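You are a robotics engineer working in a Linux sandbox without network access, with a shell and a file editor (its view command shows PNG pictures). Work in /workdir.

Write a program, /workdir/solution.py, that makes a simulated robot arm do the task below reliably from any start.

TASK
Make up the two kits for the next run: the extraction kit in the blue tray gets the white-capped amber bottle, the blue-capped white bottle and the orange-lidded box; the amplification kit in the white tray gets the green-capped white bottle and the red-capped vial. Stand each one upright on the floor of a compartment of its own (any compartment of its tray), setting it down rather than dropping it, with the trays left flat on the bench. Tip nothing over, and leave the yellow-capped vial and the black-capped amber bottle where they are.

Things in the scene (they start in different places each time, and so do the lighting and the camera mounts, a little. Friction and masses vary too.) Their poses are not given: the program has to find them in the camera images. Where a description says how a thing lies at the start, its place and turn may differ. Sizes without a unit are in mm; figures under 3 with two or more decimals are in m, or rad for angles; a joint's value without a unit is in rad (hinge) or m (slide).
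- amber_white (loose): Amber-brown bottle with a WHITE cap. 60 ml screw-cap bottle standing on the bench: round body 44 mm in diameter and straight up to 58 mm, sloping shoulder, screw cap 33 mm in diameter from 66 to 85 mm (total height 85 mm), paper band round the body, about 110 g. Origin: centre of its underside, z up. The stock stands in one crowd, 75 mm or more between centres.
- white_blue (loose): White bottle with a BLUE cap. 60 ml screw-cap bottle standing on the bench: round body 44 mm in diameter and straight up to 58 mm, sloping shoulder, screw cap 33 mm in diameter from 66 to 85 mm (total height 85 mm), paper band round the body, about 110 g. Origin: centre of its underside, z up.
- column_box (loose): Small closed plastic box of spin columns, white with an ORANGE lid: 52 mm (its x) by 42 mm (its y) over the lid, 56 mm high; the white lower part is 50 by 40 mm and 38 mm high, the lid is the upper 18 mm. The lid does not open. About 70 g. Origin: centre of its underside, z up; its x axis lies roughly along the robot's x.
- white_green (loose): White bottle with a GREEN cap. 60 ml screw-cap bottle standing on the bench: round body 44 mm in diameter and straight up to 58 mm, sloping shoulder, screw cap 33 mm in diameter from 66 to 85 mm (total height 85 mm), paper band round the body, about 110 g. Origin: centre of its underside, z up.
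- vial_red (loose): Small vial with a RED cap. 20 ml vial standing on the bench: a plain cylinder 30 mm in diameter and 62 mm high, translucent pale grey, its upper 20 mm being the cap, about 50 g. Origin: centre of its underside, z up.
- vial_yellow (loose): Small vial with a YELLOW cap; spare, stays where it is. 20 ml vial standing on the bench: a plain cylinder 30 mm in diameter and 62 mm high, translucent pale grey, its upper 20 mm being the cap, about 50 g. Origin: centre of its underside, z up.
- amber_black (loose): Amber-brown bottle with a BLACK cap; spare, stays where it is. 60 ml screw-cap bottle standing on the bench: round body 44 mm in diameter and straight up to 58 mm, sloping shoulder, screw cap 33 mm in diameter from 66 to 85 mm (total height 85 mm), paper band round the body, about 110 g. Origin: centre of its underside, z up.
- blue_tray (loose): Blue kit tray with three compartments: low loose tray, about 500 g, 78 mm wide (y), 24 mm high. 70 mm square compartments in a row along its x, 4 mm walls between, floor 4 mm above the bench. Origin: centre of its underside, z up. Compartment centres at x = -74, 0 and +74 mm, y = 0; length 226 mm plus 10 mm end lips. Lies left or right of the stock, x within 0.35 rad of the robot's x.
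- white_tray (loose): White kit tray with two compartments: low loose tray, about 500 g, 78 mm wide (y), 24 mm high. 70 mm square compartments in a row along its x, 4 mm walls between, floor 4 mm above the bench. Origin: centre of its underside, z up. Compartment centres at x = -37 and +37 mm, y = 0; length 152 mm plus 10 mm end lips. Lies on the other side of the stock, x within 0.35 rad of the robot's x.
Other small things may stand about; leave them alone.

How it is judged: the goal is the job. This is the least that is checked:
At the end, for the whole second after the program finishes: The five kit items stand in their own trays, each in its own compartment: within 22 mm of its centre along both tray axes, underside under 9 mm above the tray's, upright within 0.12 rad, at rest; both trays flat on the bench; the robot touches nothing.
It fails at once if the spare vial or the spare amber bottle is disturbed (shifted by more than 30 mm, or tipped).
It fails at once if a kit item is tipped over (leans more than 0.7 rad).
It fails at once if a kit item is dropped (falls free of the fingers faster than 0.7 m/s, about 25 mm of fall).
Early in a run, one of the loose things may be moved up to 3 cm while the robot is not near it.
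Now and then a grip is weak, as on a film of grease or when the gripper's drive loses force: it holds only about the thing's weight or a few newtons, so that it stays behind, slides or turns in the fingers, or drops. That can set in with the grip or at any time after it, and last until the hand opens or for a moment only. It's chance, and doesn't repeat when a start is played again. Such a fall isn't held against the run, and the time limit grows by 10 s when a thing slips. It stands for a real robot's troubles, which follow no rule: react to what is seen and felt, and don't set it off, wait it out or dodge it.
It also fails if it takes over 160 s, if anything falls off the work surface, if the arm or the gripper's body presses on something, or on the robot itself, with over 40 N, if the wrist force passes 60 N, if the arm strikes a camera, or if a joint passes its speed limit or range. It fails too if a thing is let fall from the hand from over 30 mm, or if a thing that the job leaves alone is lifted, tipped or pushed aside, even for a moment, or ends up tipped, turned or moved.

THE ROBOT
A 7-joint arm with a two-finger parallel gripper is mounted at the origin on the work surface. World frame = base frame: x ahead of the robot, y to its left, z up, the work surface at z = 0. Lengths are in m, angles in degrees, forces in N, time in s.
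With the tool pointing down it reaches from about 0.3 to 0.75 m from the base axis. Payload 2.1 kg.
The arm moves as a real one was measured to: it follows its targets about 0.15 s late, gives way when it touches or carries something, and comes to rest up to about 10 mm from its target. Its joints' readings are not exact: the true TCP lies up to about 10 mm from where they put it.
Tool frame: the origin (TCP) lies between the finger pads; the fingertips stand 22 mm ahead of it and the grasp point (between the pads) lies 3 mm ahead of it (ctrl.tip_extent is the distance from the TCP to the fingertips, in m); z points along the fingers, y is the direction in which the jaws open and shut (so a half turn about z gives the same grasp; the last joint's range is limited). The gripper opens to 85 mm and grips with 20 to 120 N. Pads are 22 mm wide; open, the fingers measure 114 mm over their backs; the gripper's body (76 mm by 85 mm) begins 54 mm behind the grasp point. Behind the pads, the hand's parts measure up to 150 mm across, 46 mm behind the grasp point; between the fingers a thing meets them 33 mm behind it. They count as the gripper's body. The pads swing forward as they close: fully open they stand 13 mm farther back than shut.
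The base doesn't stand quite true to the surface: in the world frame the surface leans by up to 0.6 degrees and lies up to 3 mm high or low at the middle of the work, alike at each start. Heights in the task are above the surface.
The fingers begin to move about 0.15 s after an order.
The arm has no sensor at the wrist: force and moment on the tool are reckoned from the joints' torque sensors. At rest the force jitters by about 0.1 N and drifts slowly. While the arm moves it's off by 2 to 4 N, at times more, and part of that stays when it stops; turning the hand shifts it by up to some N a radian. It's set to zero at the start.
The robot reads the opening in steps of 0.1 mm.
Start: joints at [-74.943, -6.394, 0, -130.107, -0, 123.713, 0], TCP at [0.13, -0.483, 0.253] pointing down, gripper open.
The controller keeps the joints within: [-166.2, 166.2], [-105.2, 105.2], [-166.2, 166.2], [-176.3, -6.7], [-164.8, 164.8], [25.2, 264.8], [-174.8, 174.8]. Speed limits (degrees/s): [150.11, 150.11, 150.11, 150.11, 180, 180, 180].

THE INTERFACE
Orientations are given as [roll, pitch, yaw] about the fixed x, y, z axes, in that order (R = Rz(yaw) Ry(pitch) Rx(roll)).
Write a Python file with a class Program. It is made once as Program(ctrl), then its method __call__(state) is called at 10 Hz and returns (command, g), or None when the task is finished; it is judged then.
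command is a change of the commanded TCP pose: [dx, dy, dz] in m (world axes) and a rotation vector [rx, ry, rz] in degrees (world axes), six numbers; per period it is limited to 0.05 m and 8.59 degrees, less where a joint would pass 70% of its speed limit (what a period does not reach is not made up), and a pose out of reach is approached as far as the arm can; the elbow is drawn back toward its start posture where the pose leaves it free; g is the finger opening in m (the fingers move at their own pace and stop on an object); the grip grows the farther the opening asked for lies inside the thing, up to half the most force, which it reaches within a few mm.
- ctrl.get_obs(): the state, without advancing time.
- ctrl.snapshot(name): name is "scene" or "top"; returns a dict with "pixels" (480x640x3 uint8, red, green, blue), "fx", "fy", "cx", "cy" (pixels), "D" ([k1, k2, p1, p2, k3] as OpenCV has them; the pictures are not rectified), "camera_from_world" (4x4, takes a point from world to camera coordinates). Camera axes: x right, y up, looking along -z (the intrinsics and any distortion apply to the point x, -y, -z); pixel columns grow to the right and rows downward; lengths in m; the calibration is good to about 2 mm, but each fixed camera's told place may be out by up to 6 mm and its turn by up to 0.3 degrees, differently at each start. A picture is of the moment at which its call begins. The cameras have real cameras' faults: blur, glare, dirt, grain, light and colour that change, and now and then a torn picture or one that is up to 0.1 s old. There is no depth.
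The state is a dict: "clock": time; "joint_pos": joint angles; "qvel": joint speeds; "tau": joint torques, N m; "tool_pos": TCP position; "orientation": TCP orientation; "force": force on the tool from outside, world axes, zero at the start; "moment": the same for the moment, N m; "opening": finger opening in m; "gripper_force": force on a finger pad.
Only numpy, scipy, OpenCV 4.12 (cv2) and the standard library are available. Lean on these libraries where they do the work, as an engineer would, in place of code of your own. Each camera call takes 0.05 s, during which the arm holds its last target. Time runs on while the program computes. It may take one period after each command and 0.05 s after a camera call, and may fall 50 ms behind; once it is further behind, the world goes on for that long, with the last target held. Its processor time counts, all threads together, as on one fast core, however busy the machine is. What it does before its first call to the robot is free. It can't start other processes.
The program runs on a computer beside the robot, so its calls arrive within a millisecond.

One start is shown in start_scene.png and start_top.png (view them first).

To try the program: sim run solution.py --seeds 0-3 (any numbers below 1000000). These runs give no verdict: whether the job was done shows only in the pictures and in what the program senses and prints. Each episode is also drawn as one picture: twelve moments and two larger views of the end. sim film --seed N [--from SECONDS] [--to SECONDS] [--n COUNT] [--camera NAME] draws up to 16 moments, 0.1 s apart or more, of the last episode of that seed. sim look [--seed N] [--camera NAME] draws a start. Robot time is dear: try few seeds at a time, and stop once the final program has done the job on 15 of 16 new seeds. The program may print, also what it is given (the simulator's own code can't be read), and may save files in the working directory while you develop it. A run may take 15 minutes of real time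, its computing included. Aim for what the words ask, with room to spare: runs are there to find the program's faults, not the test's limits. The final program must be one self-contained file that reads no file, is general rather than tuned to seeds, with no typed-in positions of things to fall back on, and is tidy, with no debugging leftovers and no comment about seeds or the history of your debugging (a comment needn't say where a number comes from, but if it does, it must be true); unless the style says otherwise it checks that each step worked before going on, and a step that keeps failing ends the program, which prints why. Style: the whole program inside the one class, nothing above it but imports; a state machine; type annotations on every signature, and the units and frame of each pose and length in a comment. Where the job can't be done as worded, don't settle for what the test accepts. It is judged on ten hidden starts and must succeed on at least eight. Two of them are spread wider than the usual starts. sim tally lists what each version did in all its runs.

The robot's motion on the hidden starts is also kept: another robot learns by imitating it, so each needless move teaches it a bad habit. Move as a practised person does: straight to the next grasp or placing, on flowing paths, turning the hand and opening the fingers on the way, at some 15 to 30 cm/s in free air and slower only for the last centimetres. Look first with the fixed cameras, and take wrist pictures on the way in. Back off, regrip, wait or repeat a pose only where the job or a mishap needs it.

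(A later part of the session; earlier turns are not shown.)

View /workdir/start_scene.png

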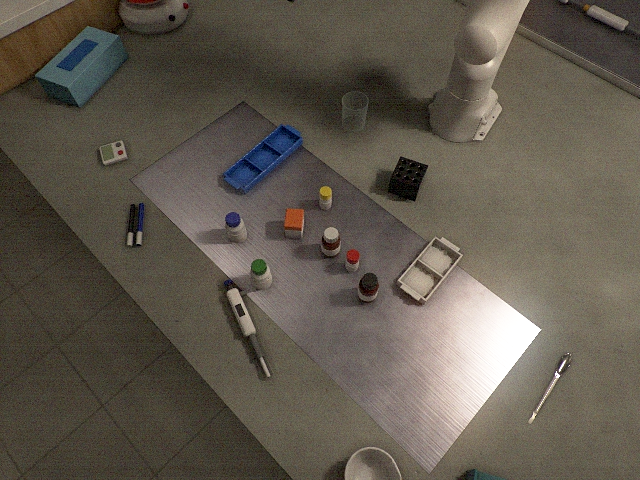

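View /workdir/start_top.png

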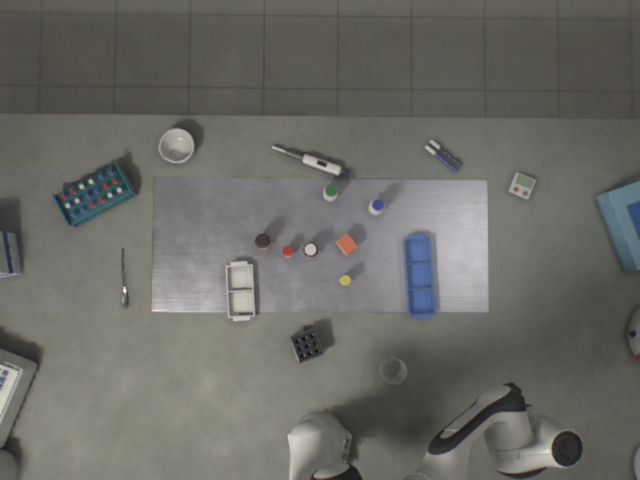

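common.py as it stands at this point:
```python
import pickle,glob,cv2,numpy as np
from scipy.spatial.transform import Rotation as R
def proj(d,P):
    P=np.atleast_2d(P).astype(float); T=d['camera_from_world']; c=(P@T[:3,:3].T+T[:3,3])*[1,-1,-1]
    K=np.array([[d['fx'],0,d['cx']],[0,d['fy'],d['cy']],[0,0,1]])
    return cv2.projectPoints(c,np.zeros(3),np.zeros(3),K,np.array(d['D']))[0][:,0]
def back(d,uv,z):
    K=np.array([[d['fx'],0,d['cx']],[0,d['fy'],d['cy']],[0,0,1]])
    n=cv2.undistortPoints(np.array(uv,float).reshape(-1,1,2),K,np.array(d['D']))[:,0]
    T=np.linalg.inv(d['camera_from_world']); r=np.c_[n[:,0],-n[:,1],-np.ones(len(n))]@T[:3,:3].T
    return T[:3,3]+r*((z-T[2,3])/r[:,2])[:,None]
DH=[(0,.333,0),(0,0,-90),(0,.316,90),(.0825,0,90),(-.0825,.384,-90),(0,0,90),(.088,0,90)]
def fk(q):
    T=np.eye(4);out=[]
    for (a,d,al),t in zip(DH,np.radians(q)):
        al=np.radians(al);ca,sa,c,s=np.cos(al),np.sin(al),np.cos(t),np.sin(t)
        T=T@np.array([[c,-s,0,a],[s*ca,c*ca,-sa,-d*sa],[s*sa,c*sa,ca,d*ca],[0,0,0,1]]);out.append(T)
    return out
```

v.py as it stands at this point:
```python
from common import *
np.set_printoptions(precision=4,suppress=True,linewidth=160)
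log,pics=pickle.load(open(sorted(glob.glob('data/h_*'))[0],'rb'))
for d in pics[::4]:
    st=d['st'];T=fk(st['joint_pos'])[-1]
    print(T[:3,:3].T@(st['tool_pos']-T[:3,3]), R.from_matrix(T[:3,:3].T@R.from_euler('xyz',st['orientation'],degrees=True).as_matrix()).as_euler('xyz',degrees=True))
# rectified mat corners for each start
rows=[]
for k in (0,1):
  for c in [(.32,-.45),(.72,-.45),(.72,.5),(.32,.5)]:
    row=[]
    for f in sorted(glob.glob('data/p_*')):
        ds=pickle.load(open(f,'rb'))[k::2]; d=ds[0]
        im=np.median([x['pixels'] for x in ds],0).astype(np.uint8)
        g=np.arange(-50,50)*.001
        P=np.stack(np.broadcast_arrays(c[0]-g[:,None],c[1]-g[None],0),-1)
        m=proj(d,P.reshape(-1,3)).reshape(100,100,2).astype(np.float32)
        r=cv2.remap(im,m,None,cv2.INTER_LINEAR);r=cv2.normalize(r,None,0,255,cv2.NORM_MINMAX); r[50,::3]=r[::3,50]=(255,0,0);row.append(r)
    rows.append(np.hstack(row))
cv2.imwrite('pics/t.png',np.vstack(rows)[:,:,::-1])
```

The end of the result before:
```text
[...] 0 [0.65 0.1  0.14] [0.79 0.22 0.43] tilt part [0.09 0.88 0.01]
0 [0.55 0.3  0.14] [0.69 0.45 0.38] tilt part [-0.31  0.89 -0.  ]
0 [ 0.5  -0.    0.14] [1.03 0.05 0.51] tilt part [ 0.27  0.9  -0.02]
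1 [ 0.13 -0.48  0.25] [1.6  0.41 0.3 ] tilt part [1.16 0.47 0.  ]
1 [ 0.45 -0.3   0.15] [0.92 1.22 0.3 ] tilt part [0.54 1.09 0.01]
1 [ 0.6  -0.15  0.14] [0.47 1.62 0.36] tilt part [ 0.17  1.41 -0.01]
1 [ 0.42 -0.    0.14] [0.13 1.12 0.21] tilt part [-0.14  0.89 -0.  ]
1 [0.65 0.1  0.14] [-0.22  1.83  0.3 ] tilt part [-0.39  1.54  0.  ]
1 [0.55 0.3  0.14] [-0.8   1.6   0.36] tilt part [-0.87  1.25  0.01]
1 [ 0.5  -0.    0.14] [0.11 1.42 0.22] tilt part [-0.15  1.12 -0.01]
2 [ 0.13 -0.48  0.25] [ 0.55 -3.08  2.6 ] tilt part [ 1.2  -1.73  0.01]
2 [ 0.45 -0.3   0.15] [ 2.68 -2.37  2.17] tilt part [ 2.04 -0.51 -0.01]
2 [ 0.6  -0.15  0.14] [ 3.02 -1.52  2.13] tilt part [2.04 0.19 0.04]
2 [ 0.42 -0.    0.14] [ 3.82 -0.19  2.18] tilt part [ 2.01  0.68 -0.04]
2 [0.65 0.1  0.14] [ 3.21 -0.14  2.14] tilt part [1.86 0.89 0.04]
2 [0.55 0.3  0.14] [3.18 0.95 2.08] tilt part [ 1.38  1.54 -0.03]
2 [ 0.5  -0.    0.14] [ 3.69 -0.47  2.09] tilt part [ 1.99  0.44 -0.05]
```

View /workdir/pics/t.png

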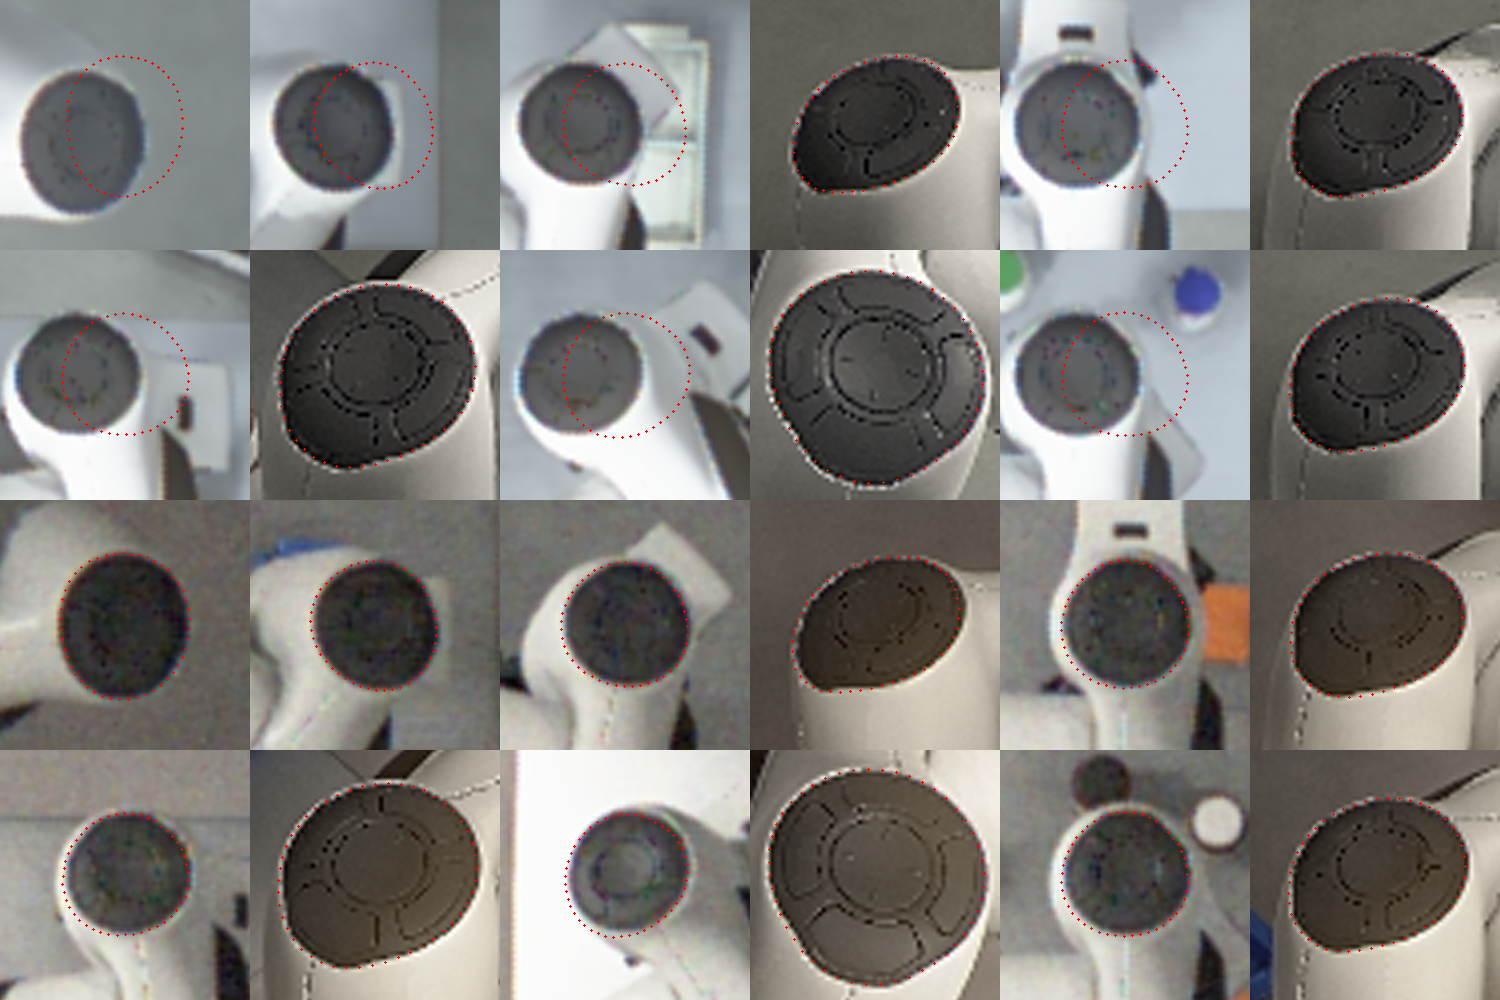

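```bash
cd /workdir; cat > v.py <<'E'
from common import *
fs=sorted(glob.glob('data/p_*'))
rows=[]
for i in (0,5,8,11,13):
  row=[]
  for k in (0,1):
    ds=pickle.load(open(fs[i],'rb'))[k::2]; d=ds[0]
    print(i,k,[int(x['pixels'].mean()) for x in ds],[round(np.abs(x['pixels'].astype(float)-d['pixels']).mean(),1) for x in ds])
    im=np.median([x['pixels'] for x in ds[:3]],0).astype(np.uint8)
    X=.80-np.arange(380)*.00135;Y=.52-np.arange(770)*.00135
    P=np.stack(np.broadcast_arrays(X[:,None],Y[None],.024),-1)
    m=proj(d,P.reshape(-1,3)).reshape(380,770,2).astype(np.float32)
    row.append(cv2.remap(im,m,None,cv2.INTER_CUBIC))
  rows.append(np.hstack(row))
cv2.imwrite('pics/t.png',np.vstack(rows)[:,:,::-1])
E
python3 v.py
```

View /workdir/pics/t.png

```text
0 0 [137, 137, 137, 137] [np.float64(0.0), np.float64(0.2), np.float64(0.2), np.float64(0.2)]
0 1 [105, 106, 103, 101] [np.float64(0.0), np.float64(9.3), np.float64(14.0), np.float64(14.9)]
5 0 [169, 169, 169, 169] [np.float64(0.0), np.float64(0.2), np.float64(0.2), np.float64(0.2)]
5 1 [94, 94, 94, 94] [np.float64(0.0), np.float64(6.9), np.float64(7.1), np.float64(7.1)]
8 0 [199, 199, 199, 199] [np.float64(0.0), np.float64(6.4), np.float64(6.4), np.float64(6.4)]
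8 1 [99, 99, 99, 99] [np.float64(0.0), np.float64(1.9), np.float64(1.9), np.float64(1.9)]
11 0 [224, 224, 225, 224] [np.float64(0.0), np.float64(21.7), np.float64(12.1), np.float64(1.9)]
11 1 [86, 86, 86, 86] [np.float64(0.0), np.float64(1.5), np.float64(1.5), np.float64(1.5)]
13 0 [121, 121, 121, 121] [np.float64(0.0), np.float64(4.0), np.float64(4.0), np.float64(4.1)]
13 1 [99, 99, 99, 99] [np.float64(0.0), np.float64(1.8), np.float64(1.8), np.float64(1.8)]
```

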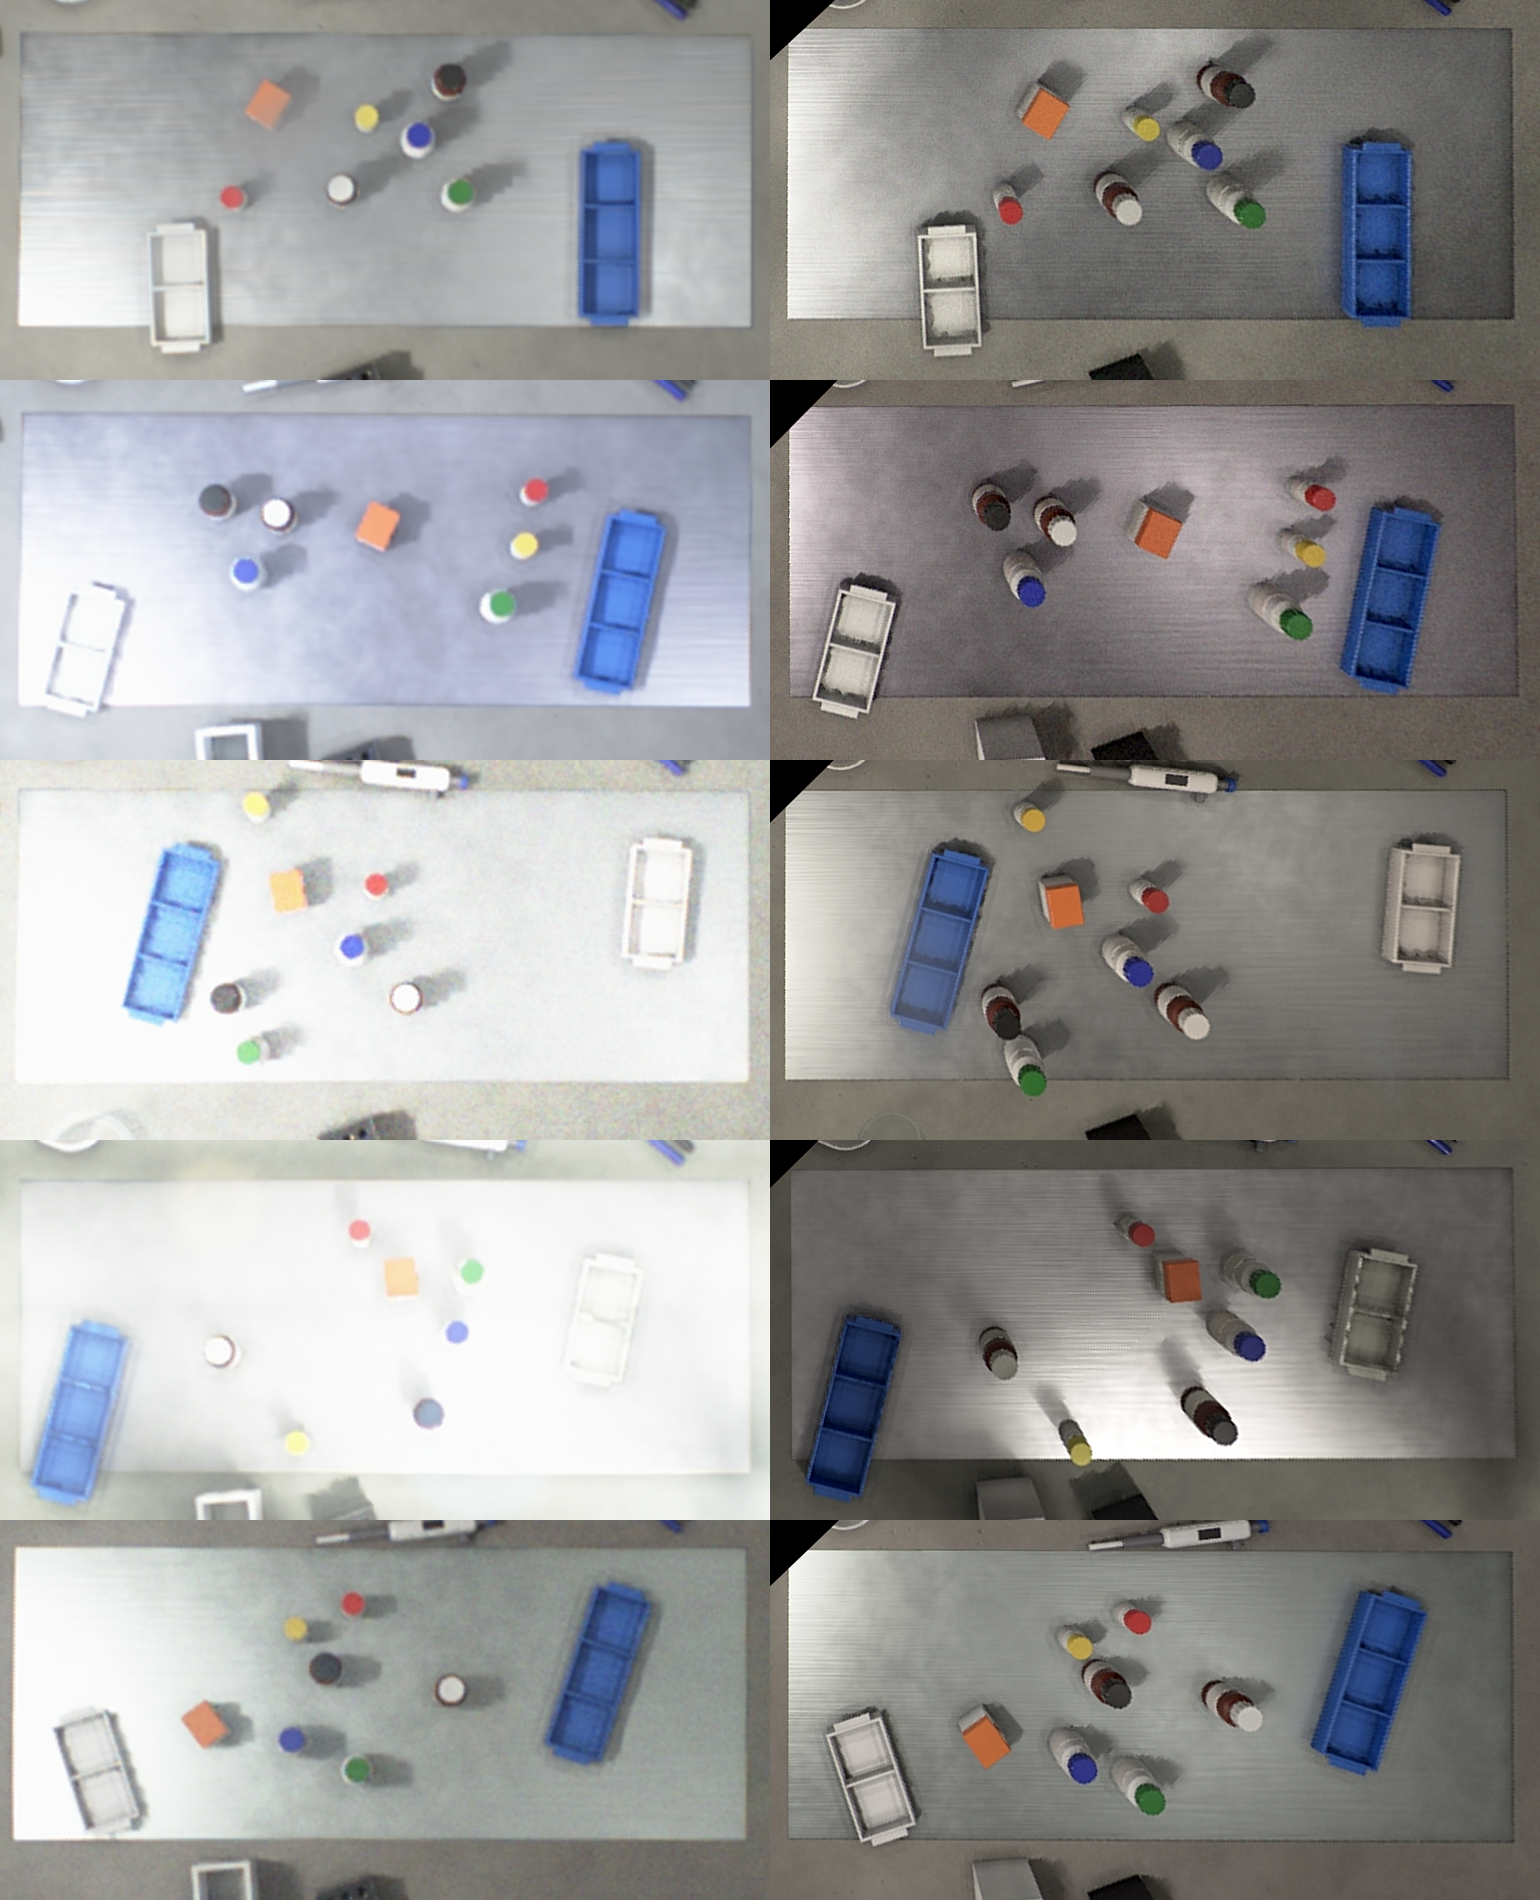

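```bash
cd /workdir; cat > part_head.py <<'E'
from types import SimpleNamespace as Record
from typing import Any, Optional

import cv2
import numpy as np
from scipy.optimize import least_squares
from scipy.spatial.transform import Rotation


class Program:
    AREA = np.array([[0.30, -0.54], [0.82, 0.54]])  # corners of the searched bench, m, map frame
    CELL = 0.002          # pixel size of a plan view, m
    SEEN = 0.5            # least match score that counts as a sighting
    # Rows turn red, green, blue into brightness and two colour differences.
    OPPONENT = np.array([[0.58, 0.58, 0.58], [0.71, -0.71, 0.0], [0.41, 0.41, -0.82]], np.float32)

    def __init__(self, ctrl: Any) -> None:
        self.ctrl = ctrl
        self.things = self.catalogue()
        self.scene_samples = []
E
cat > part_vision.py <<'E'
    # ------------------------------------------------------------------ the things

    @staticmethod
    def outline(size: tuple) -> np.ndarray:
        """Corners (m, thing's frame) of a circle (diameter,) or a rectangle (length, width)."""
        if len(size) == 2:
            return np.array([[1, 1], [-1, 1], [-1, -1], [1, -1]]) * np.array(size) / 2
        angles = np.linspace(0, 2 * np.pi, 24, endpoint=False)
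        return np.c_[np.cos(angles), np.sin(angles)] * size[0] / 2

    def catalogue(self) -> dict:
        """Describe every thing, in the order in which they are searched for.

        parts: prisms (outline, bottom, top, colour) in m in the thing's frame, lowest first.
        weights: how far brightness and the two colour differences tell the thing from the bench.
        size, height, grip_z (grasp point above the underside), slots (compartment x): m, thing's frame.
        spin: how far the thing may be turned from the world's x, degrees.
        """
        grey, amber, paper = (0.5, 0.5, 0.5), (0.3, 0.1, 0.07), (0.65, 0.65, 0.65)
        blue, white = (0.12, 0.33, 0.75), (0.9, 0.9, 0.9)
        by_colour, by_both = (0, 1, 1), (0.6, 1, 1)

        def thing(size: tuple, parts: list, weights: tuple, **more: Any) -> Record:
            fields = dict(spin=0, tray=None, slots=(), grip_z=0.0, ridges=False) | more
            return Record(size=size, parts=parts, height=parts[-1][2], weights=np.float32(weights),
                          xy=None, yaw=0.0, slot=None, tries=0, **fields)

        def bottle(cap: tuple, glass: tuple, tray: Optional[str]) -> Record:
            body = self.outline((0.044,))
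            parts = [(body, 0, 0.010, glass), (body, 0.010, 0.040, paper), (body, 0.040, 0.060, glass),
                     (self.outline((0.033,)), 0.066, 0.085, cap)]
            if glass != amber:
                parts = parts[-1:]
            return thing((0.044,), parts, by_both if glass == amber else by_colour, tray=tray, grip_z=0.060)

        def vial(cap: tuple, tray: Optional[str]) -> Record:
            return thing((0.030,), [(self.outline((0.030,)), 0.042, 0.062, cap)], by_colour,
                         tray=tray, grip_z=0.053)

        rim = [(self.outline((0.152, 0.004)) + (0, y), 0.024, 0.024, white) for y in (-0.037, 0.037)]
        rim += [(self.outline((0.004, 0.078)) + (x, 0), 0.024, 0.024, white) for x in (-0.074, 0, 0.074)]
        things = {
            "blue_tray": thing((0.226, 0.078), [(self.outline((0.246, 0.054)), 0.020, 0.024, blue),
                                                (self.outline((0.226, 0.078)), 0, 0.024, blue)],
                               by_colour, spin=33, slots=(-0.074, 0.0, 0.074)),
            "column_box": thing((0.052, 0.042), [(self.outline((0.052, 0.042)), 0.038, 0.056, (0.9, 0.42, 0.15))],
                                by_colour, spin=90, tray="blue_tray", grip_z=0.053),
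            "white_green": bottle((0.15, 0.5, 0.2), grey, "white_tray"),
            "white_blue": bottle((0.15, 0.17, 0.65), grey, "blue_tray"),
            "vial_yellow": vial((0.85, 0.75, 0.2), None),
            "vial_red": vial((0.8, 0.15, 0.17), "white_tray"),
            "amber_white": bottle(white, amber, "blue_tray"),
            "amber_black": bottle((0.15, 0.15, 0.15), amber, None),
            "white_tray": thing((0.152, 0.078), rim, (1, 0, 0), spin=33, slots=(-0.037, 0.037), ridges=True),
        }
        for name, entry in things.items():
            entry.name = name
        return things

    @staticmethod
    def turn(yaw: float) -> np.ndarray:
        """The 2x2 rotation by yaw, in degrees."""
        cos, sin = np.cos(np.radians(yaw)), np.sin(np.radians(yaw))
        return np.array([[cos, -sin], [sin, cos]])

    def covers(self, thing: Record, xy: np.ndarray, margin: float) -> np.ndarray:
        """Whether points xy (m, map frame) lie within margin (m) of the thing's footprint."""
        local = (xy - thing.xy) @ self.turn(thing.yaw)
        if len(thing.size) == 1:
            return np.linalg.norm(local, axis=-1) < thing.size[0] / 2 + margin
        half = np.array(thing.size) / 2 + (0.010 if thing.slots else 0.0, 0.0)
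        return np.linalg.norm(np.maximum(np.abs(local) - half, 0), axis=-1) < margin

    # ------------------------------------------------------------------ seeing

    def photograph(self, name: str, count: int = 1) -> Record:
        """The median of count pictures, with OpenCV's camera model and the lens's place (m, world)."""
        state = self.ctrl.get_obs()
        shots = [self.ctrl.snapshot(name) for _ in range(count)]
        shot = shots[0]
        pixels = shot["pixels"] if count == 1 else np.sort([s["pixels"] for s in shots], axis=0)[count // 2]
        pose = np.diag([1.0, -1.0, -1.0]) @ np.asarray(shot["camera_from_world"])[:3]
        return Record(name=name, state=state, pose=pose, lens=-pose[:, :3].T @ pose[:, 3],
                      image=cv2.transform(pixels.astype(np.float32) / 255, self.OPPONENT),
                      K=np.array([[shot["fx"], 0, shot["cx"]], [0, shot["fy"], shot["cy"]], [0, 0, 1]]),
                      D=np.asarray(shot["D"], float))

    def plan_view(self, view: Record, corner: np.ndarray, shape: np.ndarray, z: float) -> np.ndarray:
        """The picture laid on the level plane z from corner on (m, world); columns run along x."""
        plane = np.array([[self.CELL, 0, corner[0]], [0, self.CELL, corner[1]], [0, 0, z], [0, 0, 1]])
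        maps = cv2.initUndistortRectifyMap(view.K, view.D, np.linalg.inv(view.pose @ plane), np.eye(3),
                                           (int(shape[0]), int(shape[1])), cv2.CV_32FC1)
        return cv2.remap(view.image, *maps, cv2.INTER_LINEAR, borderMode=cv2.BORDER_REPLICATE)

    @staticmethod
    def onto_plane(lens: np.ndarray, points: np.ndarray, z: float) -> np.ndarray:
        """Where the rays from the lens through points cross the level plane z (all m, world)."""
        rays = points - lens
        return lens[:2] + rays[:, :2] * ((z - lens[2]) / rays[:, 2:])

    @staticmethod
    def features(thing: Record, image: np.ndarray) -> np.ndarray:
        """Keep what marks the thing out: its weighted channels, or thin bright lines for a white rim."""
        if not thing.ridges:
            return cv2.transform(image, np.diag(thing.weights))
        smooth = cv2.GaussianBlur(image[..., 0], (0, 0), 0.7)
        detail = smooth - cv2.GaussianBlur(smooth, (0, 0), 2.0)
        level = np.sqrt(cv2.blur(detail * detail, (11, 11)) + 0.008 ** 2)
        return (0.2 * detail / level)[..., None]

    def template(self, thing: Record, lens: np.ndarray, xy: np.ndarray, yaw: float, half: np.ndarray) -> tuple:
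        """Draw the thing at xy (m, world) as a plan view at its top shows it; half is in pixels.

        Returns the drawing with zero mean and unit spread, times the mask, and the mask.
        """
        fine = 3
        shape = (2 * half + 1) * fine
        canvas = np.full((shape[1], shape[0], 4), (128, 128, 128, 0), np.uint8)
        for outline, bottom, top, colour in thing.parts:
            rings = []
            for z in (bottom, top):
                points = np.c_[xy + outline @ self.turn(yaw).T, np.full(len(outline), z)]
                cells = (self.onto_plane(lens, points, thing.height) - xy) / self.CELL + half
                rings.append(np.int32(np.round((cells * fine + fine // 2) * 16)))
            paint = 255 * np.array(colour)
            cv2.fillConvexPoly(canvas, cv2.convexHull(np.vstack(rings)), (*(0.75 * paint), 255), shift=4)
            cv2.fillConvexPoly(canvas, rings[1], (*paint, 255), shift=4)
        canvas = cv2.resize(canvas, None, fx=1 / fine, fy=1 / fine, interpolation=cv2.INTER_AREA)
        canvas = canvas.astype(np.float32) / 255
        mask = cv2.dilate(canvas[..., 3], cv2.getStructuringElement(cv2.MORPH_ELLIPSE, (7, 7)))
        mask /= mask.sum()
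        drawing = cv2.GaussianBlur(cv2.transform(canvas[..., :3], self.OPPONENT), (0, 0), 0.7)
        drawing = self.features(thing, drawing)
        drawing -= np.tensordot(mask, drawing, 2)
        drawing /= np.sqrt(np.tensordot(mask, drawing * drawing, 2).sum())
        return drawing * mask[..., None], mask

    def match(self, thing: Record, view: Record, centre: np.ndarray, reach: np.ndarray, yaws: np.ndarray) -> tuple:
        """Correlate the thing with the view within reach of centre (m, world) at each of yaws (degrees).

        Returns scores[yaw, y, x], at most 1, and the place (m, world) of the first cell.
        """
        slant = np.abs(centre - view.lens[:2]) / view.lens[2] * (thing.height - min(p[1] for p in thing.parts))
        extent = np.max([np.abs(self.outline(thing.size) @ self.turn(yaw).T).max(0) for yaw in yaws], axis=0)
        half = np.ceil((extent + slant + (0.016 if thing.slots else 0.010)) / self.CELL).astype(int)
        cells = np.ceil(reach / self.CELL).astype(int)
        image = self.plan_view(view, centre - (cells + half) * self.CELL, 2 * (cells + half) + 1, thing.height)
        image = self.features(thing, image)
        used = [np.ascontiguousarray(image[..., k]) for k in range(image.shape[2]) if image[..., k].any()]
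        power = sum((channel * channel for channel in used), np.zeros(image.shape[:2], np.float32))
        scores = []
        for yaw in yaws:
            drawing, mask = self.template(thing, view.lens, centre, yaw, half)
            spread = cv2.matchTemplate(power, mask, cv2.TM_CCORR)
            for channel in used:
                spread -= cv2.matchTemplate(channel, mask, cv2.TM_CCORR) ** 2
            scores.append(cv2.matchTemplate(image, drawing, cv2.TM_CCORR) / np.sqrt(np.abs(spread) + 0.035 ** 2))
        return np.array(scores), centre - cells * self.CELL

    def sight(self, thing: Record, view: Record, xy: np.ndarray, reach: float, yaws: np.ndarray) -> Record:
        """The best match within reach of xy: its place (m, map frame), yaw (degrees) and score."""
        shift = self.blend(self.scene_samples, xy) if view.name == "scene" else np.zeros(2)
        scores, corner = self.match(thing, view, xy + shift, np.full(2, reach), yaws)
        peak = np.array(np.unravel_index(scores.argmax(), scores.shape))
        exact = peak.astype(float)
        for axis, step in enumerate(np.eye(3, dtype=int)):
            if 0 < peak[axis] < scores.shape[axis] - 1:
                before, at, after = (scores[tuple(peak + k * step)] for k in (-1, 0, 1))
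                exact[axis] += 0.5 * (after - before) / (2 * at - before - after + 1e-9)
        return Record(xy=corner + exact[:0:-1] * self.CELL - shift, score=float(scores.max()),
                      yaw=float(np.interp(exact[0], np.arange(len(yaws)), yaws)))

    @staticmethod
    def yaws_about(thing: Record, yaw: float, steps: int) -> np.ndarray:
        """Yaws (degrees) to try on either side of yaw; a round thing needs only one."""
        if not thing.spin:
            return np.zeros(1)
        return yaw + np.arange(-steps, steps + 1) * (2.0 if thing.slots else 5.0)

    @staticmethod
    def blend(samples: list, xy: np.ndarray) -> np.ndarray:
        """A slowly varying offset at xy, regressed from samples (place, offset, noise); all m, map frame."""
        if not samples:
            return np.zeros(2)
        places, offsets, noise = (np.array(column) for column in zip(*samples))
        places = np.vstack([places, xy])
        distance = np.linalg.norm(places[:, None] - places, axis=-1)
        prior = 0.008 ** 2 + 0.004 ** 2 * np.exp(-0.5 * (distance / 0.35) ** 2)
        return prior[-1, :-1] @ np.linalg.solve(prior[:-1, :-1] + np.diag(noise ** 2), offsets)

    def candidates(self, thing: Record, view: Record, count: int) -> list:
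        """The best places (m, world) and yaws (degrees) on the whole bench, clear of the things found."""
        yaws = np.arange(-thing.spin, thing.spin + 1, 6.0) if thing.slots else np.zeros(1)
        scores, corner = self.match(thing, view, self.AREA.mean(0), np.ptp(self.AREA, axis=0) / 2, yaws)
        best, found = scores.max(0), []
        for _ in range(count + 12):
            cell = cv2.minMaxLoc(best)[3]
            xy = corner + np.array(cell) * self.CELL
            cv2.circle(best, cell, 20, -1.0, -1)
            if not any(other is not thing and other.xy is not None and self.covers(other, xy, 0.012)
                       for other in self.things.values()):
                found.append((xy, yaws[scores[:, cell[1], cell[0]].argmax()]))
        return found[:count]

    def search(self, thing: Record, views: list) -> Optional[list]:
        """Find the thing anywhere on the bench: one sighting per view, or None if they don't bear it out."""
        slack = 0.008 if len(self.scene_samples) > 2 else 0.022
        best, best_score = None, self.SEEN
        for view in views[:1] if thing.name == "blue_tray" else views:
            for xy, yaw in self.candidates(thing, view, 2 if thing.spin else 3):
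                yaws = np.arange(-90.0, 90.0, 15.0) if thing.spin == 90 else self.yaws_about(thing, yaw, 2)
                sightings = [self.sight(thing, other, xy, slack, yaws) for other in views]
                score = np.mean([s.score for s in sightings])
                if score > best_score:
                    best, best_score = sightings, score
        if best is None:
            return None
        yaw = max((s.score, s.yaw) for s in best)[1]
        return [self.sight(thing, view, s.xy, 0.004, self.yaws_about(thing, yaw, 2)) for view, s in zip(views, best)]

    def fuse(self, thing: Record, top: Record, scene: Record) -> None:
        """Set the thing's pose (m and degrees, map frame) from its sightings by both cameras."""
        trust = np.maximum([top.score, scene.score], 0.05) ** 4 * (3, 1)
        thing.xy = np.average([top.xy, scene.xy], axis=0, weights=trust)
        thing.yaw = float(np.average([top.yaw, scene.yaw], weights=trust * (1, 3)))
        thing.scores = {"top": top.score, "scene": scene.score}

    def survey(self, views: list) -> list:
        """Find all things and tie the scene camera to the map frame. Returns the names of those not found."""
        self.scene_samples, missing = [], []
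        for thing in self.things.values():
            thing.xy = None
        for thing in self.things.values():
            sightings = self.search(thing, views)
            if sightings is None:
                missing.append(thing.name)
                continue
            top, scene = sightings
            if not thing.weights[0] and min(top.score, scene.score) > self.SEEN:
                shift = self.blend(self.scene_samples, scene.xy)
                self.scene_samples.append((top.xy, scene.xy + shift - top.xy, 0.001))
                scene.xy = scene.xy + shift - self.blend(self.scene_samples, scene.xy)
            self.fuse(thing, top, scene)
            thing.dbg = (top, scene)
        return missing
E
cat > tv.py <<'E'
from common import *
import time,sys
cv2.setNumThreads(1)
ns={};exec(open('part_head.py').read()+open('part_vision.py').read(),ns)
np.set_printoptions(precision=1,suppress=True,linewidth=200)
class C:
    def __init__(s,ds): s.d={'top':ds[0::2],'scene':ds[1::2]}
    def get_obs(s): return None
    def snapshot(s,n): return s.d[n].pop(0)
ims=[]
for i,f in enumerate(sorted(glob.glob('data/p_*'))):
    ds=pickle.load(open(f,'rb'));p=ns['Program'](C(ds));t=time.process_time()
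    miss=p.survey([p.photograph('top',3),p.photograph('scene',3)])
    print(i,'%.2fs'%(time.process_time()-t),miss,' '.join('%s %.2f/%.2f %s%s|'%(t.name[:1]+t.name.split('_')[1][:3],t.dbg[0].score,t.dbg[1].score,np.round((t.dbg[1].xy-t.dbg[0].xy)*1e3).astype(int),' %.0f'%(t.dbg[1].yaw-t.dbg[0].yaw) if t.spin else '') for t in p.things.values() if t.xy is not None))
    d=ds[0];im=cv2.resize(d['pixels'][150:350,130:520,::-1],None,fx=2,fy=2,interpolation=cv2.INTER_CUBIC)
    for t in p.things.values():
        if t.xy is None: continue
        o=(p.outline(t.size) if t.slots else t.parts[-1][0])@p.turn(t.yaw).T+t.xy
        u=(proj(d,np.c_[o,np.full(len(o),t.height)])-[130,150])*2+.5
        cv2.polylines(im,[np.int32(u*16)],True,(255,0,255),1,cv2.LINE_AA,4);cv2.putText(im,t.name.split('_')[1][:3],tuple(np.int32(u.max(0))),0,.4,(0,0,0))
    ims.append(im)
for h in range(len(ims)//8): cv2.imwrite(f'pics/t{h}.png',np.vstack([np.hstack(ims[h*8+k:h*8+k+2]) for k in range(0,8,2)]))
E
python3 tv.py
```

View /workdir/pics/t1.png

```text
0 6.11s [] btra 0.85/0.81 [0 0] 0| cbox 0.87/0.95 [0 0] 0| wgre 0.81/0.82 [0 0]| wblu 0.91/0.91 [0 0]| vyel 0.93/0.93 [0 0]| vred 0.92/0.93 [0 0]| awhi 0.87/0.88 [-1 -1]| abla 0.79/0.79 [-1  2]| wtra 0.65/0.77 [0 0] 0|
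1 5.63s [] btra 0.88/0.75 [0 0] 0| cbox 0.94/0.94 [0 0] 0| wgre 0.82/0.82 [0 0]| wblu 0.92/0.91 [0 0]| vyel 0.94/0.93 [0 0]| vred 0.94/0.92 [0 0]| awhi 0.86/0.80 [-1 -1]| abla 0.85/0.79 [-2  0]| wtra 0.74/0.77 [3 0] 0|
2 6.05s [] btra 0.84/0.87 [0 0] 0| cbox 0.94/0.95 [0 0] -0| wgre 0.82/0.87 [0 0]| wblu 0.91/0.94 [0 0]| vyel 0.93/0.94 [0 0]| vred 0.92/0.94 [0 0]| awhi 0.88/0.73 [-1 -1]| abla 0.72/0.77 [0 0]| wtra 0.72/0.76 [2 1] 0|
3 5.75s [] btra 0.86/0.72 [0 0] 0| cbox 0.93/0.92 [0 0] 1| wgre 0.76/0.66 [0 0]| wblu 0.90/0.83 [0 0]| vyel 0.92/0.92 [0 0]| vred 0.91/0.90 [0 0]| awhi 0.89/0.88 [-1 -2]| abla 0.86/0.76 [-3 -3]| wtra 0.71/0.70 [ 2 -5] 0|
4 5.60s [] btra 0.82/0.83 [0 0] 0| cbox 0.93/0.92 [0 0] -0| wgre 0.79/0.86 [0 0]| wblu 0.91/0.93 [0 0]| vyel 0.92/0.94 [0 0]| vred 0.90/0.94 [0 0]| awhi 0.88/0.83 [-1 -2]| abla 0.79/0.78 [0 0]| wtra 0.57/0.77 [-1 -2] -0|
5 5.88s [] btra 0.88/0.81 [0 0] 1| cbox 0.94/0.94 [0 0] -0| wgre 0.86/0.83 [0 0]| wblu 0.91/0.92 [-1  0]| vyel 0.93/0.92 [0 1]| vred 0.93/0.92 [0 0]| awhi 0.85/0.87 [ 0 -2]| abla 0.74/0.70 [ 0 -1]| wtra 0.59/0.76 [2 0] 1|
6 5.96s [] btra 0.84/0.77 [0 0] 0| cbox 0.94/0.92 [0 0] 0| wgre 0.82/0.80 [0 0]| wblu 0.91/0.87 [0 0]| vyel 0.93/0.92 [0 0]| vred 0.93/0.89 [0 0]| awhi 0.93/0.88 [ 0 -1]| abla 0.82/0.65 [-1  0]| wtra 0.79/0.60 [1 1] 0|
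7 5.67s [] btra 0.82/0.81 [0 0] 0| cbox 0.91/0.89 [0 0] 1| wgre 0.78/0.74 [0 0]| wblu 0.88/0.76 [0 0]| vyel 0.91/0.93 [0 0]| vred 0.92/0.90 [0 0]| awhi 0.89/0.65 [-3 -3]| abla 0.85/0.76 [ 0 -1]| wtra 0.72/0.60 [ 0 -3] 0|
8 5.59s [] btra 0.81/0.72 [0 0] -0| cbox 0.83/0.94 [0 0] -1| wgre 0.83/0.85 [0 0]| wblu 0.90/0.92 [0 0]| vyel 0.90/0.93 [0 0]| vred 0.92/0.92 [0 0]| awhi 0.71/0.85 [-1 -2]| abla 0.76/0.76 [ 0 -1]| wtra 0.68/0.74 [2 1] 1|
9 5.66s [] btra 0.87/0.86 [0 0] -0| cbox 0.94/0.94 [0 0] 0| wgre 0.81/0.81 [0 0]| wblu 0.90/0.92 [0 0]| vyel 0.94/0.93 [0 0]| vred 0.94/0.95 [0 0]| awhi 0.88/0.81 [-2 -1]| abla 0.82/0.63 [-2  0]| wtra 0.77/0.76 [0 0] -0|
10 5.72s [] btra 0.87/0.80 [0 0] 0| cbox 0.95/0.93 [0 0] -0| wgre 0.83/0.75 [0 0]| wblu 0.92/0.90 [0 0]| vyel 0.94/0.92 [0 0]| vred 0.93/0.92 [0 0]| awhi 0.87/0.90 [-1 -2]| abla 0.76/0.75 [-2  1]| wtra 0.70/0.62 [3 0] 0|
11 5.51s [] btra 0.86/0.79 [0 0] 0| cbox 0.81/0.89 [0 0] -1| wgre 0.81/0.73 [0 0]| wblu 0.85/0.87 [0 0]| vyel 0.87/0.88 [0 0]| vred 0.87/0.87 [0 0]| awhi 0.72/0.60 [-2 -1]| abla 0.81/0.72 [ 0 -1]| wtra 0.63/0.66 [3 0] 1|
12 5.78s [] btra 0.86/0.80 [0 0] -0| cbox 0.94/0.91 [0 0] 0| wgre 0.78/0.77 [0 0]| wblu 0.92/0.87 [0 0]| vyel 0.93/0.88 [0 0]| vred 0.92/0.86 [0 0]| awhi 0.87/0.86 [-2 -1]| abla 0.82/0.72 [ 0 -2]| wtra 0.65/0.77 [-1 -1] 0|
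13 5.72s [] btra 0.82/0.85 [0 0] 0| cbox 0.90/0.95 [0 0] -0| wgre 0.73/0.83 [0 0]| wblu 0.89/0.92 [0 0]| vyel 0.90/0.93 [0 0]| vred 0.92/0.95 [0 0]| awhi 0.90/0.87 [-1 -2]| abla 0.82/0.81 [0 0]| wtra 0.45/0.71 [ 1 -2] 0|
14 5.73s [] btra 0.81/0.78 [0 0] 1| cbox 0.92/0.92 [0 0] 0| wgre 0.77/0.84 [0 0]| wblu 0.90/0.91 [0 0]| vyel 0.92/0.92 [0 0]| vred 0.92/0.94 [0 0]| awhi 0.83/0.77 [-1 -1]| abla 0.82/0.75 [ 0 -1]| wtra 0.72/0.77 [1 2] 0|
15 5.57s [] btra 0.84/0.76 [0 0] 0| cbox 0.93/0.91 [0 0] -0| wgre 0.78/0.79 [0 0]| wblu 0.90/0.90 [0 0]| vyel 0.92/0.89 [0 0]| vred 0.91/0.88 [0 0]| awhi 0.76/0.83 [-1 -1]| abla 0.83/0.71 [ 2 -1]| wtra 0.70/0.75 [1 0] 0|
```

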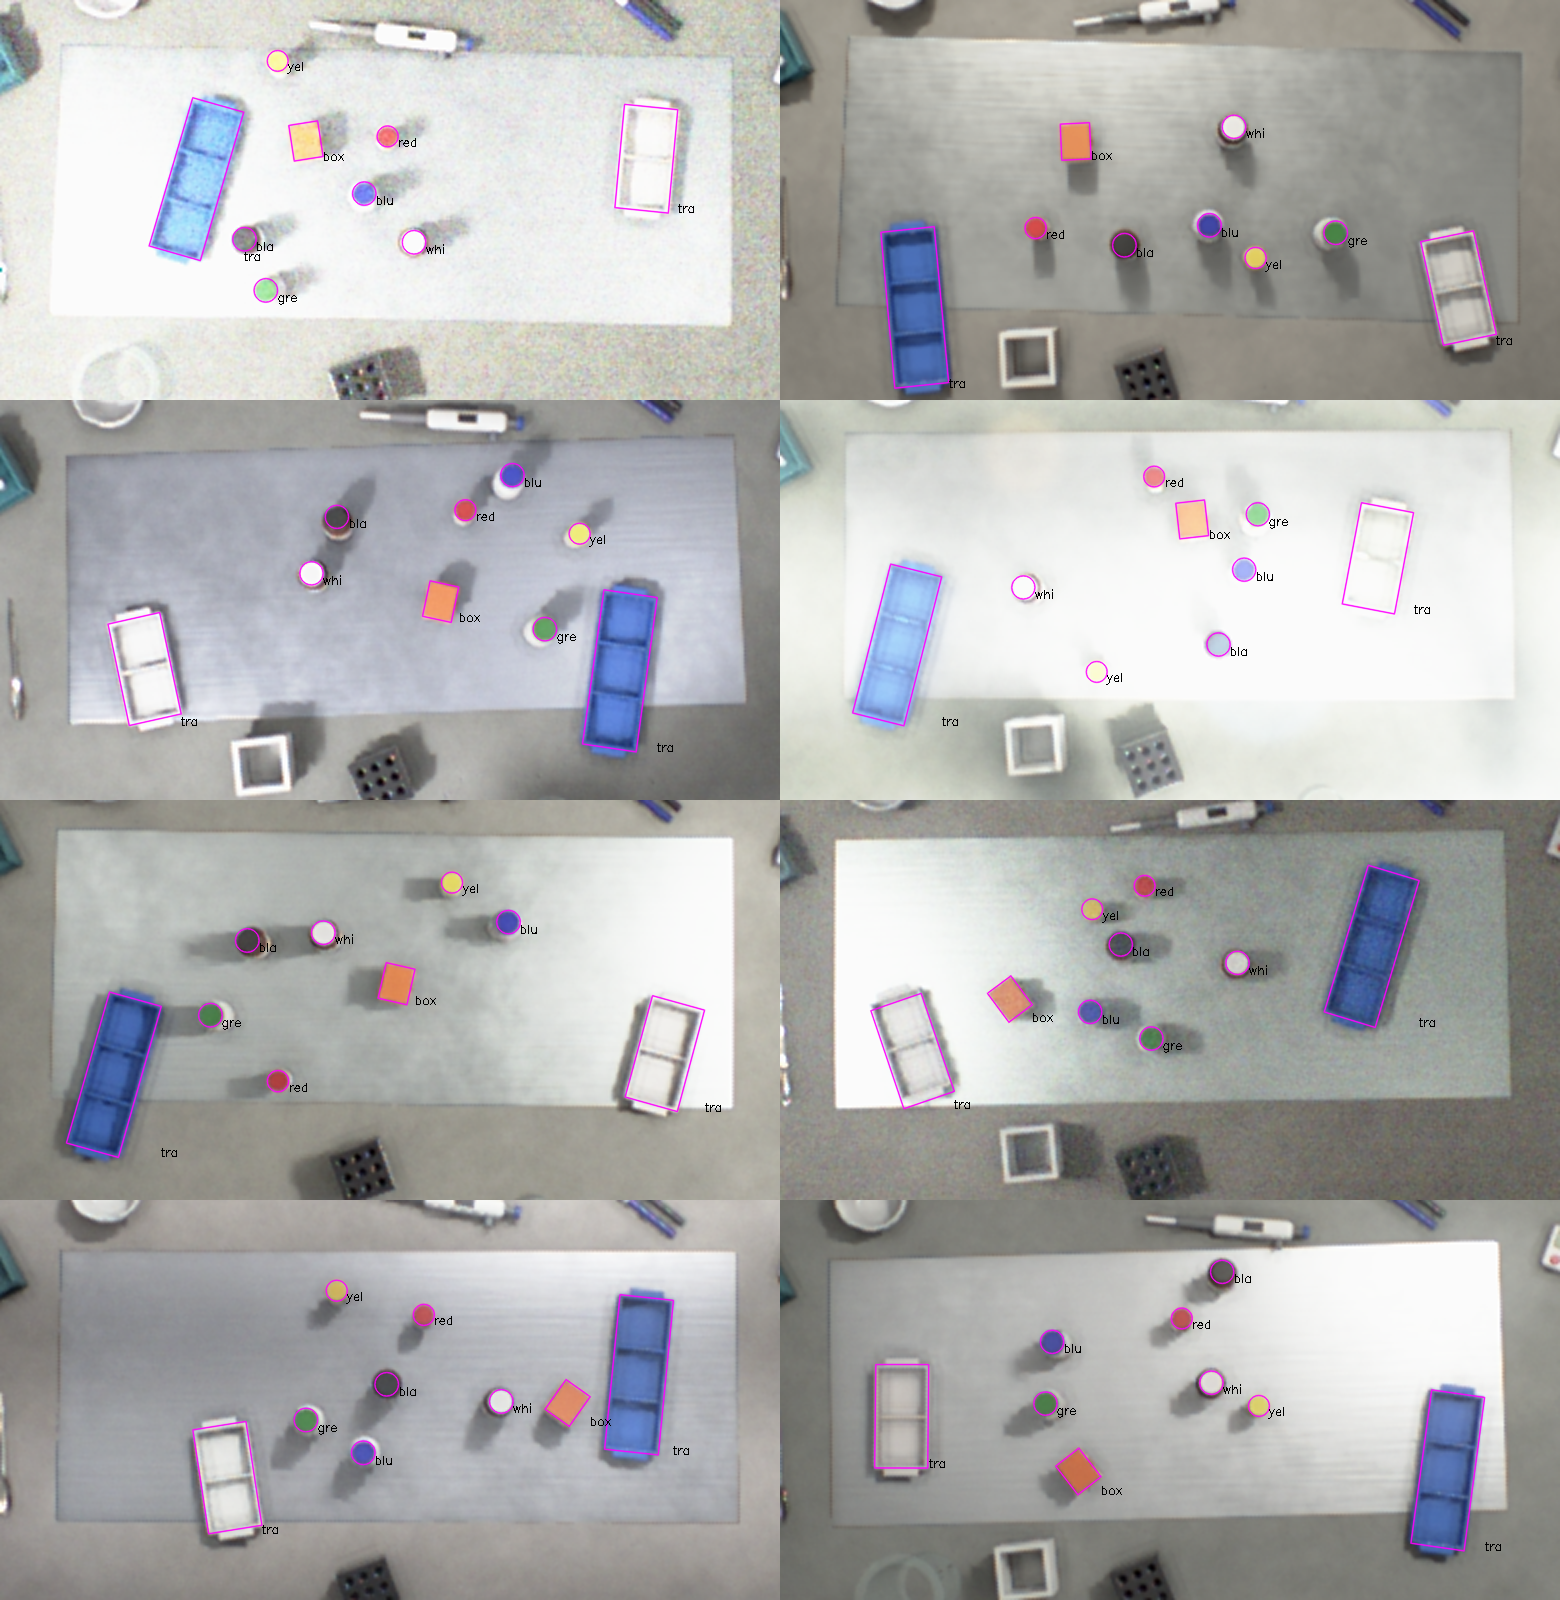

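```bash
cd /workdir; cat > prof.py <<'E'
import cProfile,pstats,re
src=open('tv.py').read().replace("sorted(glob.glob('data/p_*'))","sorted(glob.glob('data/p_*'))[:2]")
cProfile.run(src,'o.prof');pstats.Stats('o.prof').sort_stats('tottime').print_stats(12)
E
python3 prof.py | tail -22; python3 - <<'E'
import cv2,numpy as np,time
cv2.setNumThreads(1)
for (H,W,h,w) in[(560,300,25,25),(80,80,30,30),(120,190,70,140),(620,400,70,140),(40,40,30,30)]:
    a=np.random.rand(H,W).astype('f4');k=np.random.rand(h,w).astype('f4');a3=np.dstack([a]*3);k3=np.dstack([k]*3)
    for n,f in(('mt',lambda:cv2.matchTemplate(a,k,cv2.TM_CCORR)),('mt3',lambda:cv2.matchTemplate(a3,k3,cv2.TM_CCORR)),('f2d',lambda:cv2.filter2D(a,-1,k))):
        t=time.process_time();[f() for _ in range(10)];print(H,W,h,w,n,round((time.process_time()-t)*100,2),'ms')
E
```

```text
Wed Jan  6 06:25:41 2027    o.prof

         849389 function calls (832897 primitive calls) in 11.912 seconds

   Ordered by: internal time
   List reduced from 2496 to 12 due to restriction <12>

   ncalls  tottime  percall  cumtime  percall filename:lineno(function)
     2476    9.884    0.004    9.884    0.004 {matchTemplate}
      640    0.129    0.000    0.659    0.001 <string>:131(template)
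      254    0.099    0.000   10.952    0.043 <string>:158(match)
      254    0.095    0.000    0.095    0.000 {remap}
    88/85    0.074    0.001    0.080    0.001 {built-in method _imp.create_dynamic}
        4    0.071    0.018    0.071    0.018 {method 'sort' of 'numpy.ndarray' objects}
      492    0.058    0.000    0.058    0.000 {built-in method marshal.loads}
    23385    0.057    0.000    0.057    0.000 {built-in method numpy.array}
     1366    0.056    0.000    0.056    0.000 {transform}
      642    0.055    0.000    0.055    0.000 {resize}


560 300 25 25 mt 1.42 ms
560 300 25 25 mt3 82.65 ms
560 300 25 25 f2d 27.74 ms
80 80 30 30 mt 0.09 ms
80 80 30 30 mt3 5.05 ms
80 80 30 30 f2d 2.49 ms
120 190 70 140 mt 3.35 ms
120 190 70 140 mt3 9.98 ms
120 190 70 140 f2d 6.29 ms
620 400 70 140 mt 2.78 ms
620 400 70 140 mt3 55.06 ms
620 400 70 140 f2d 23.05 ms
40 40 30 30 mt 1.0 ms
40 40 30 30 mt3 2.75 ms
40 40 30 30 f2d 1.7 ms
```

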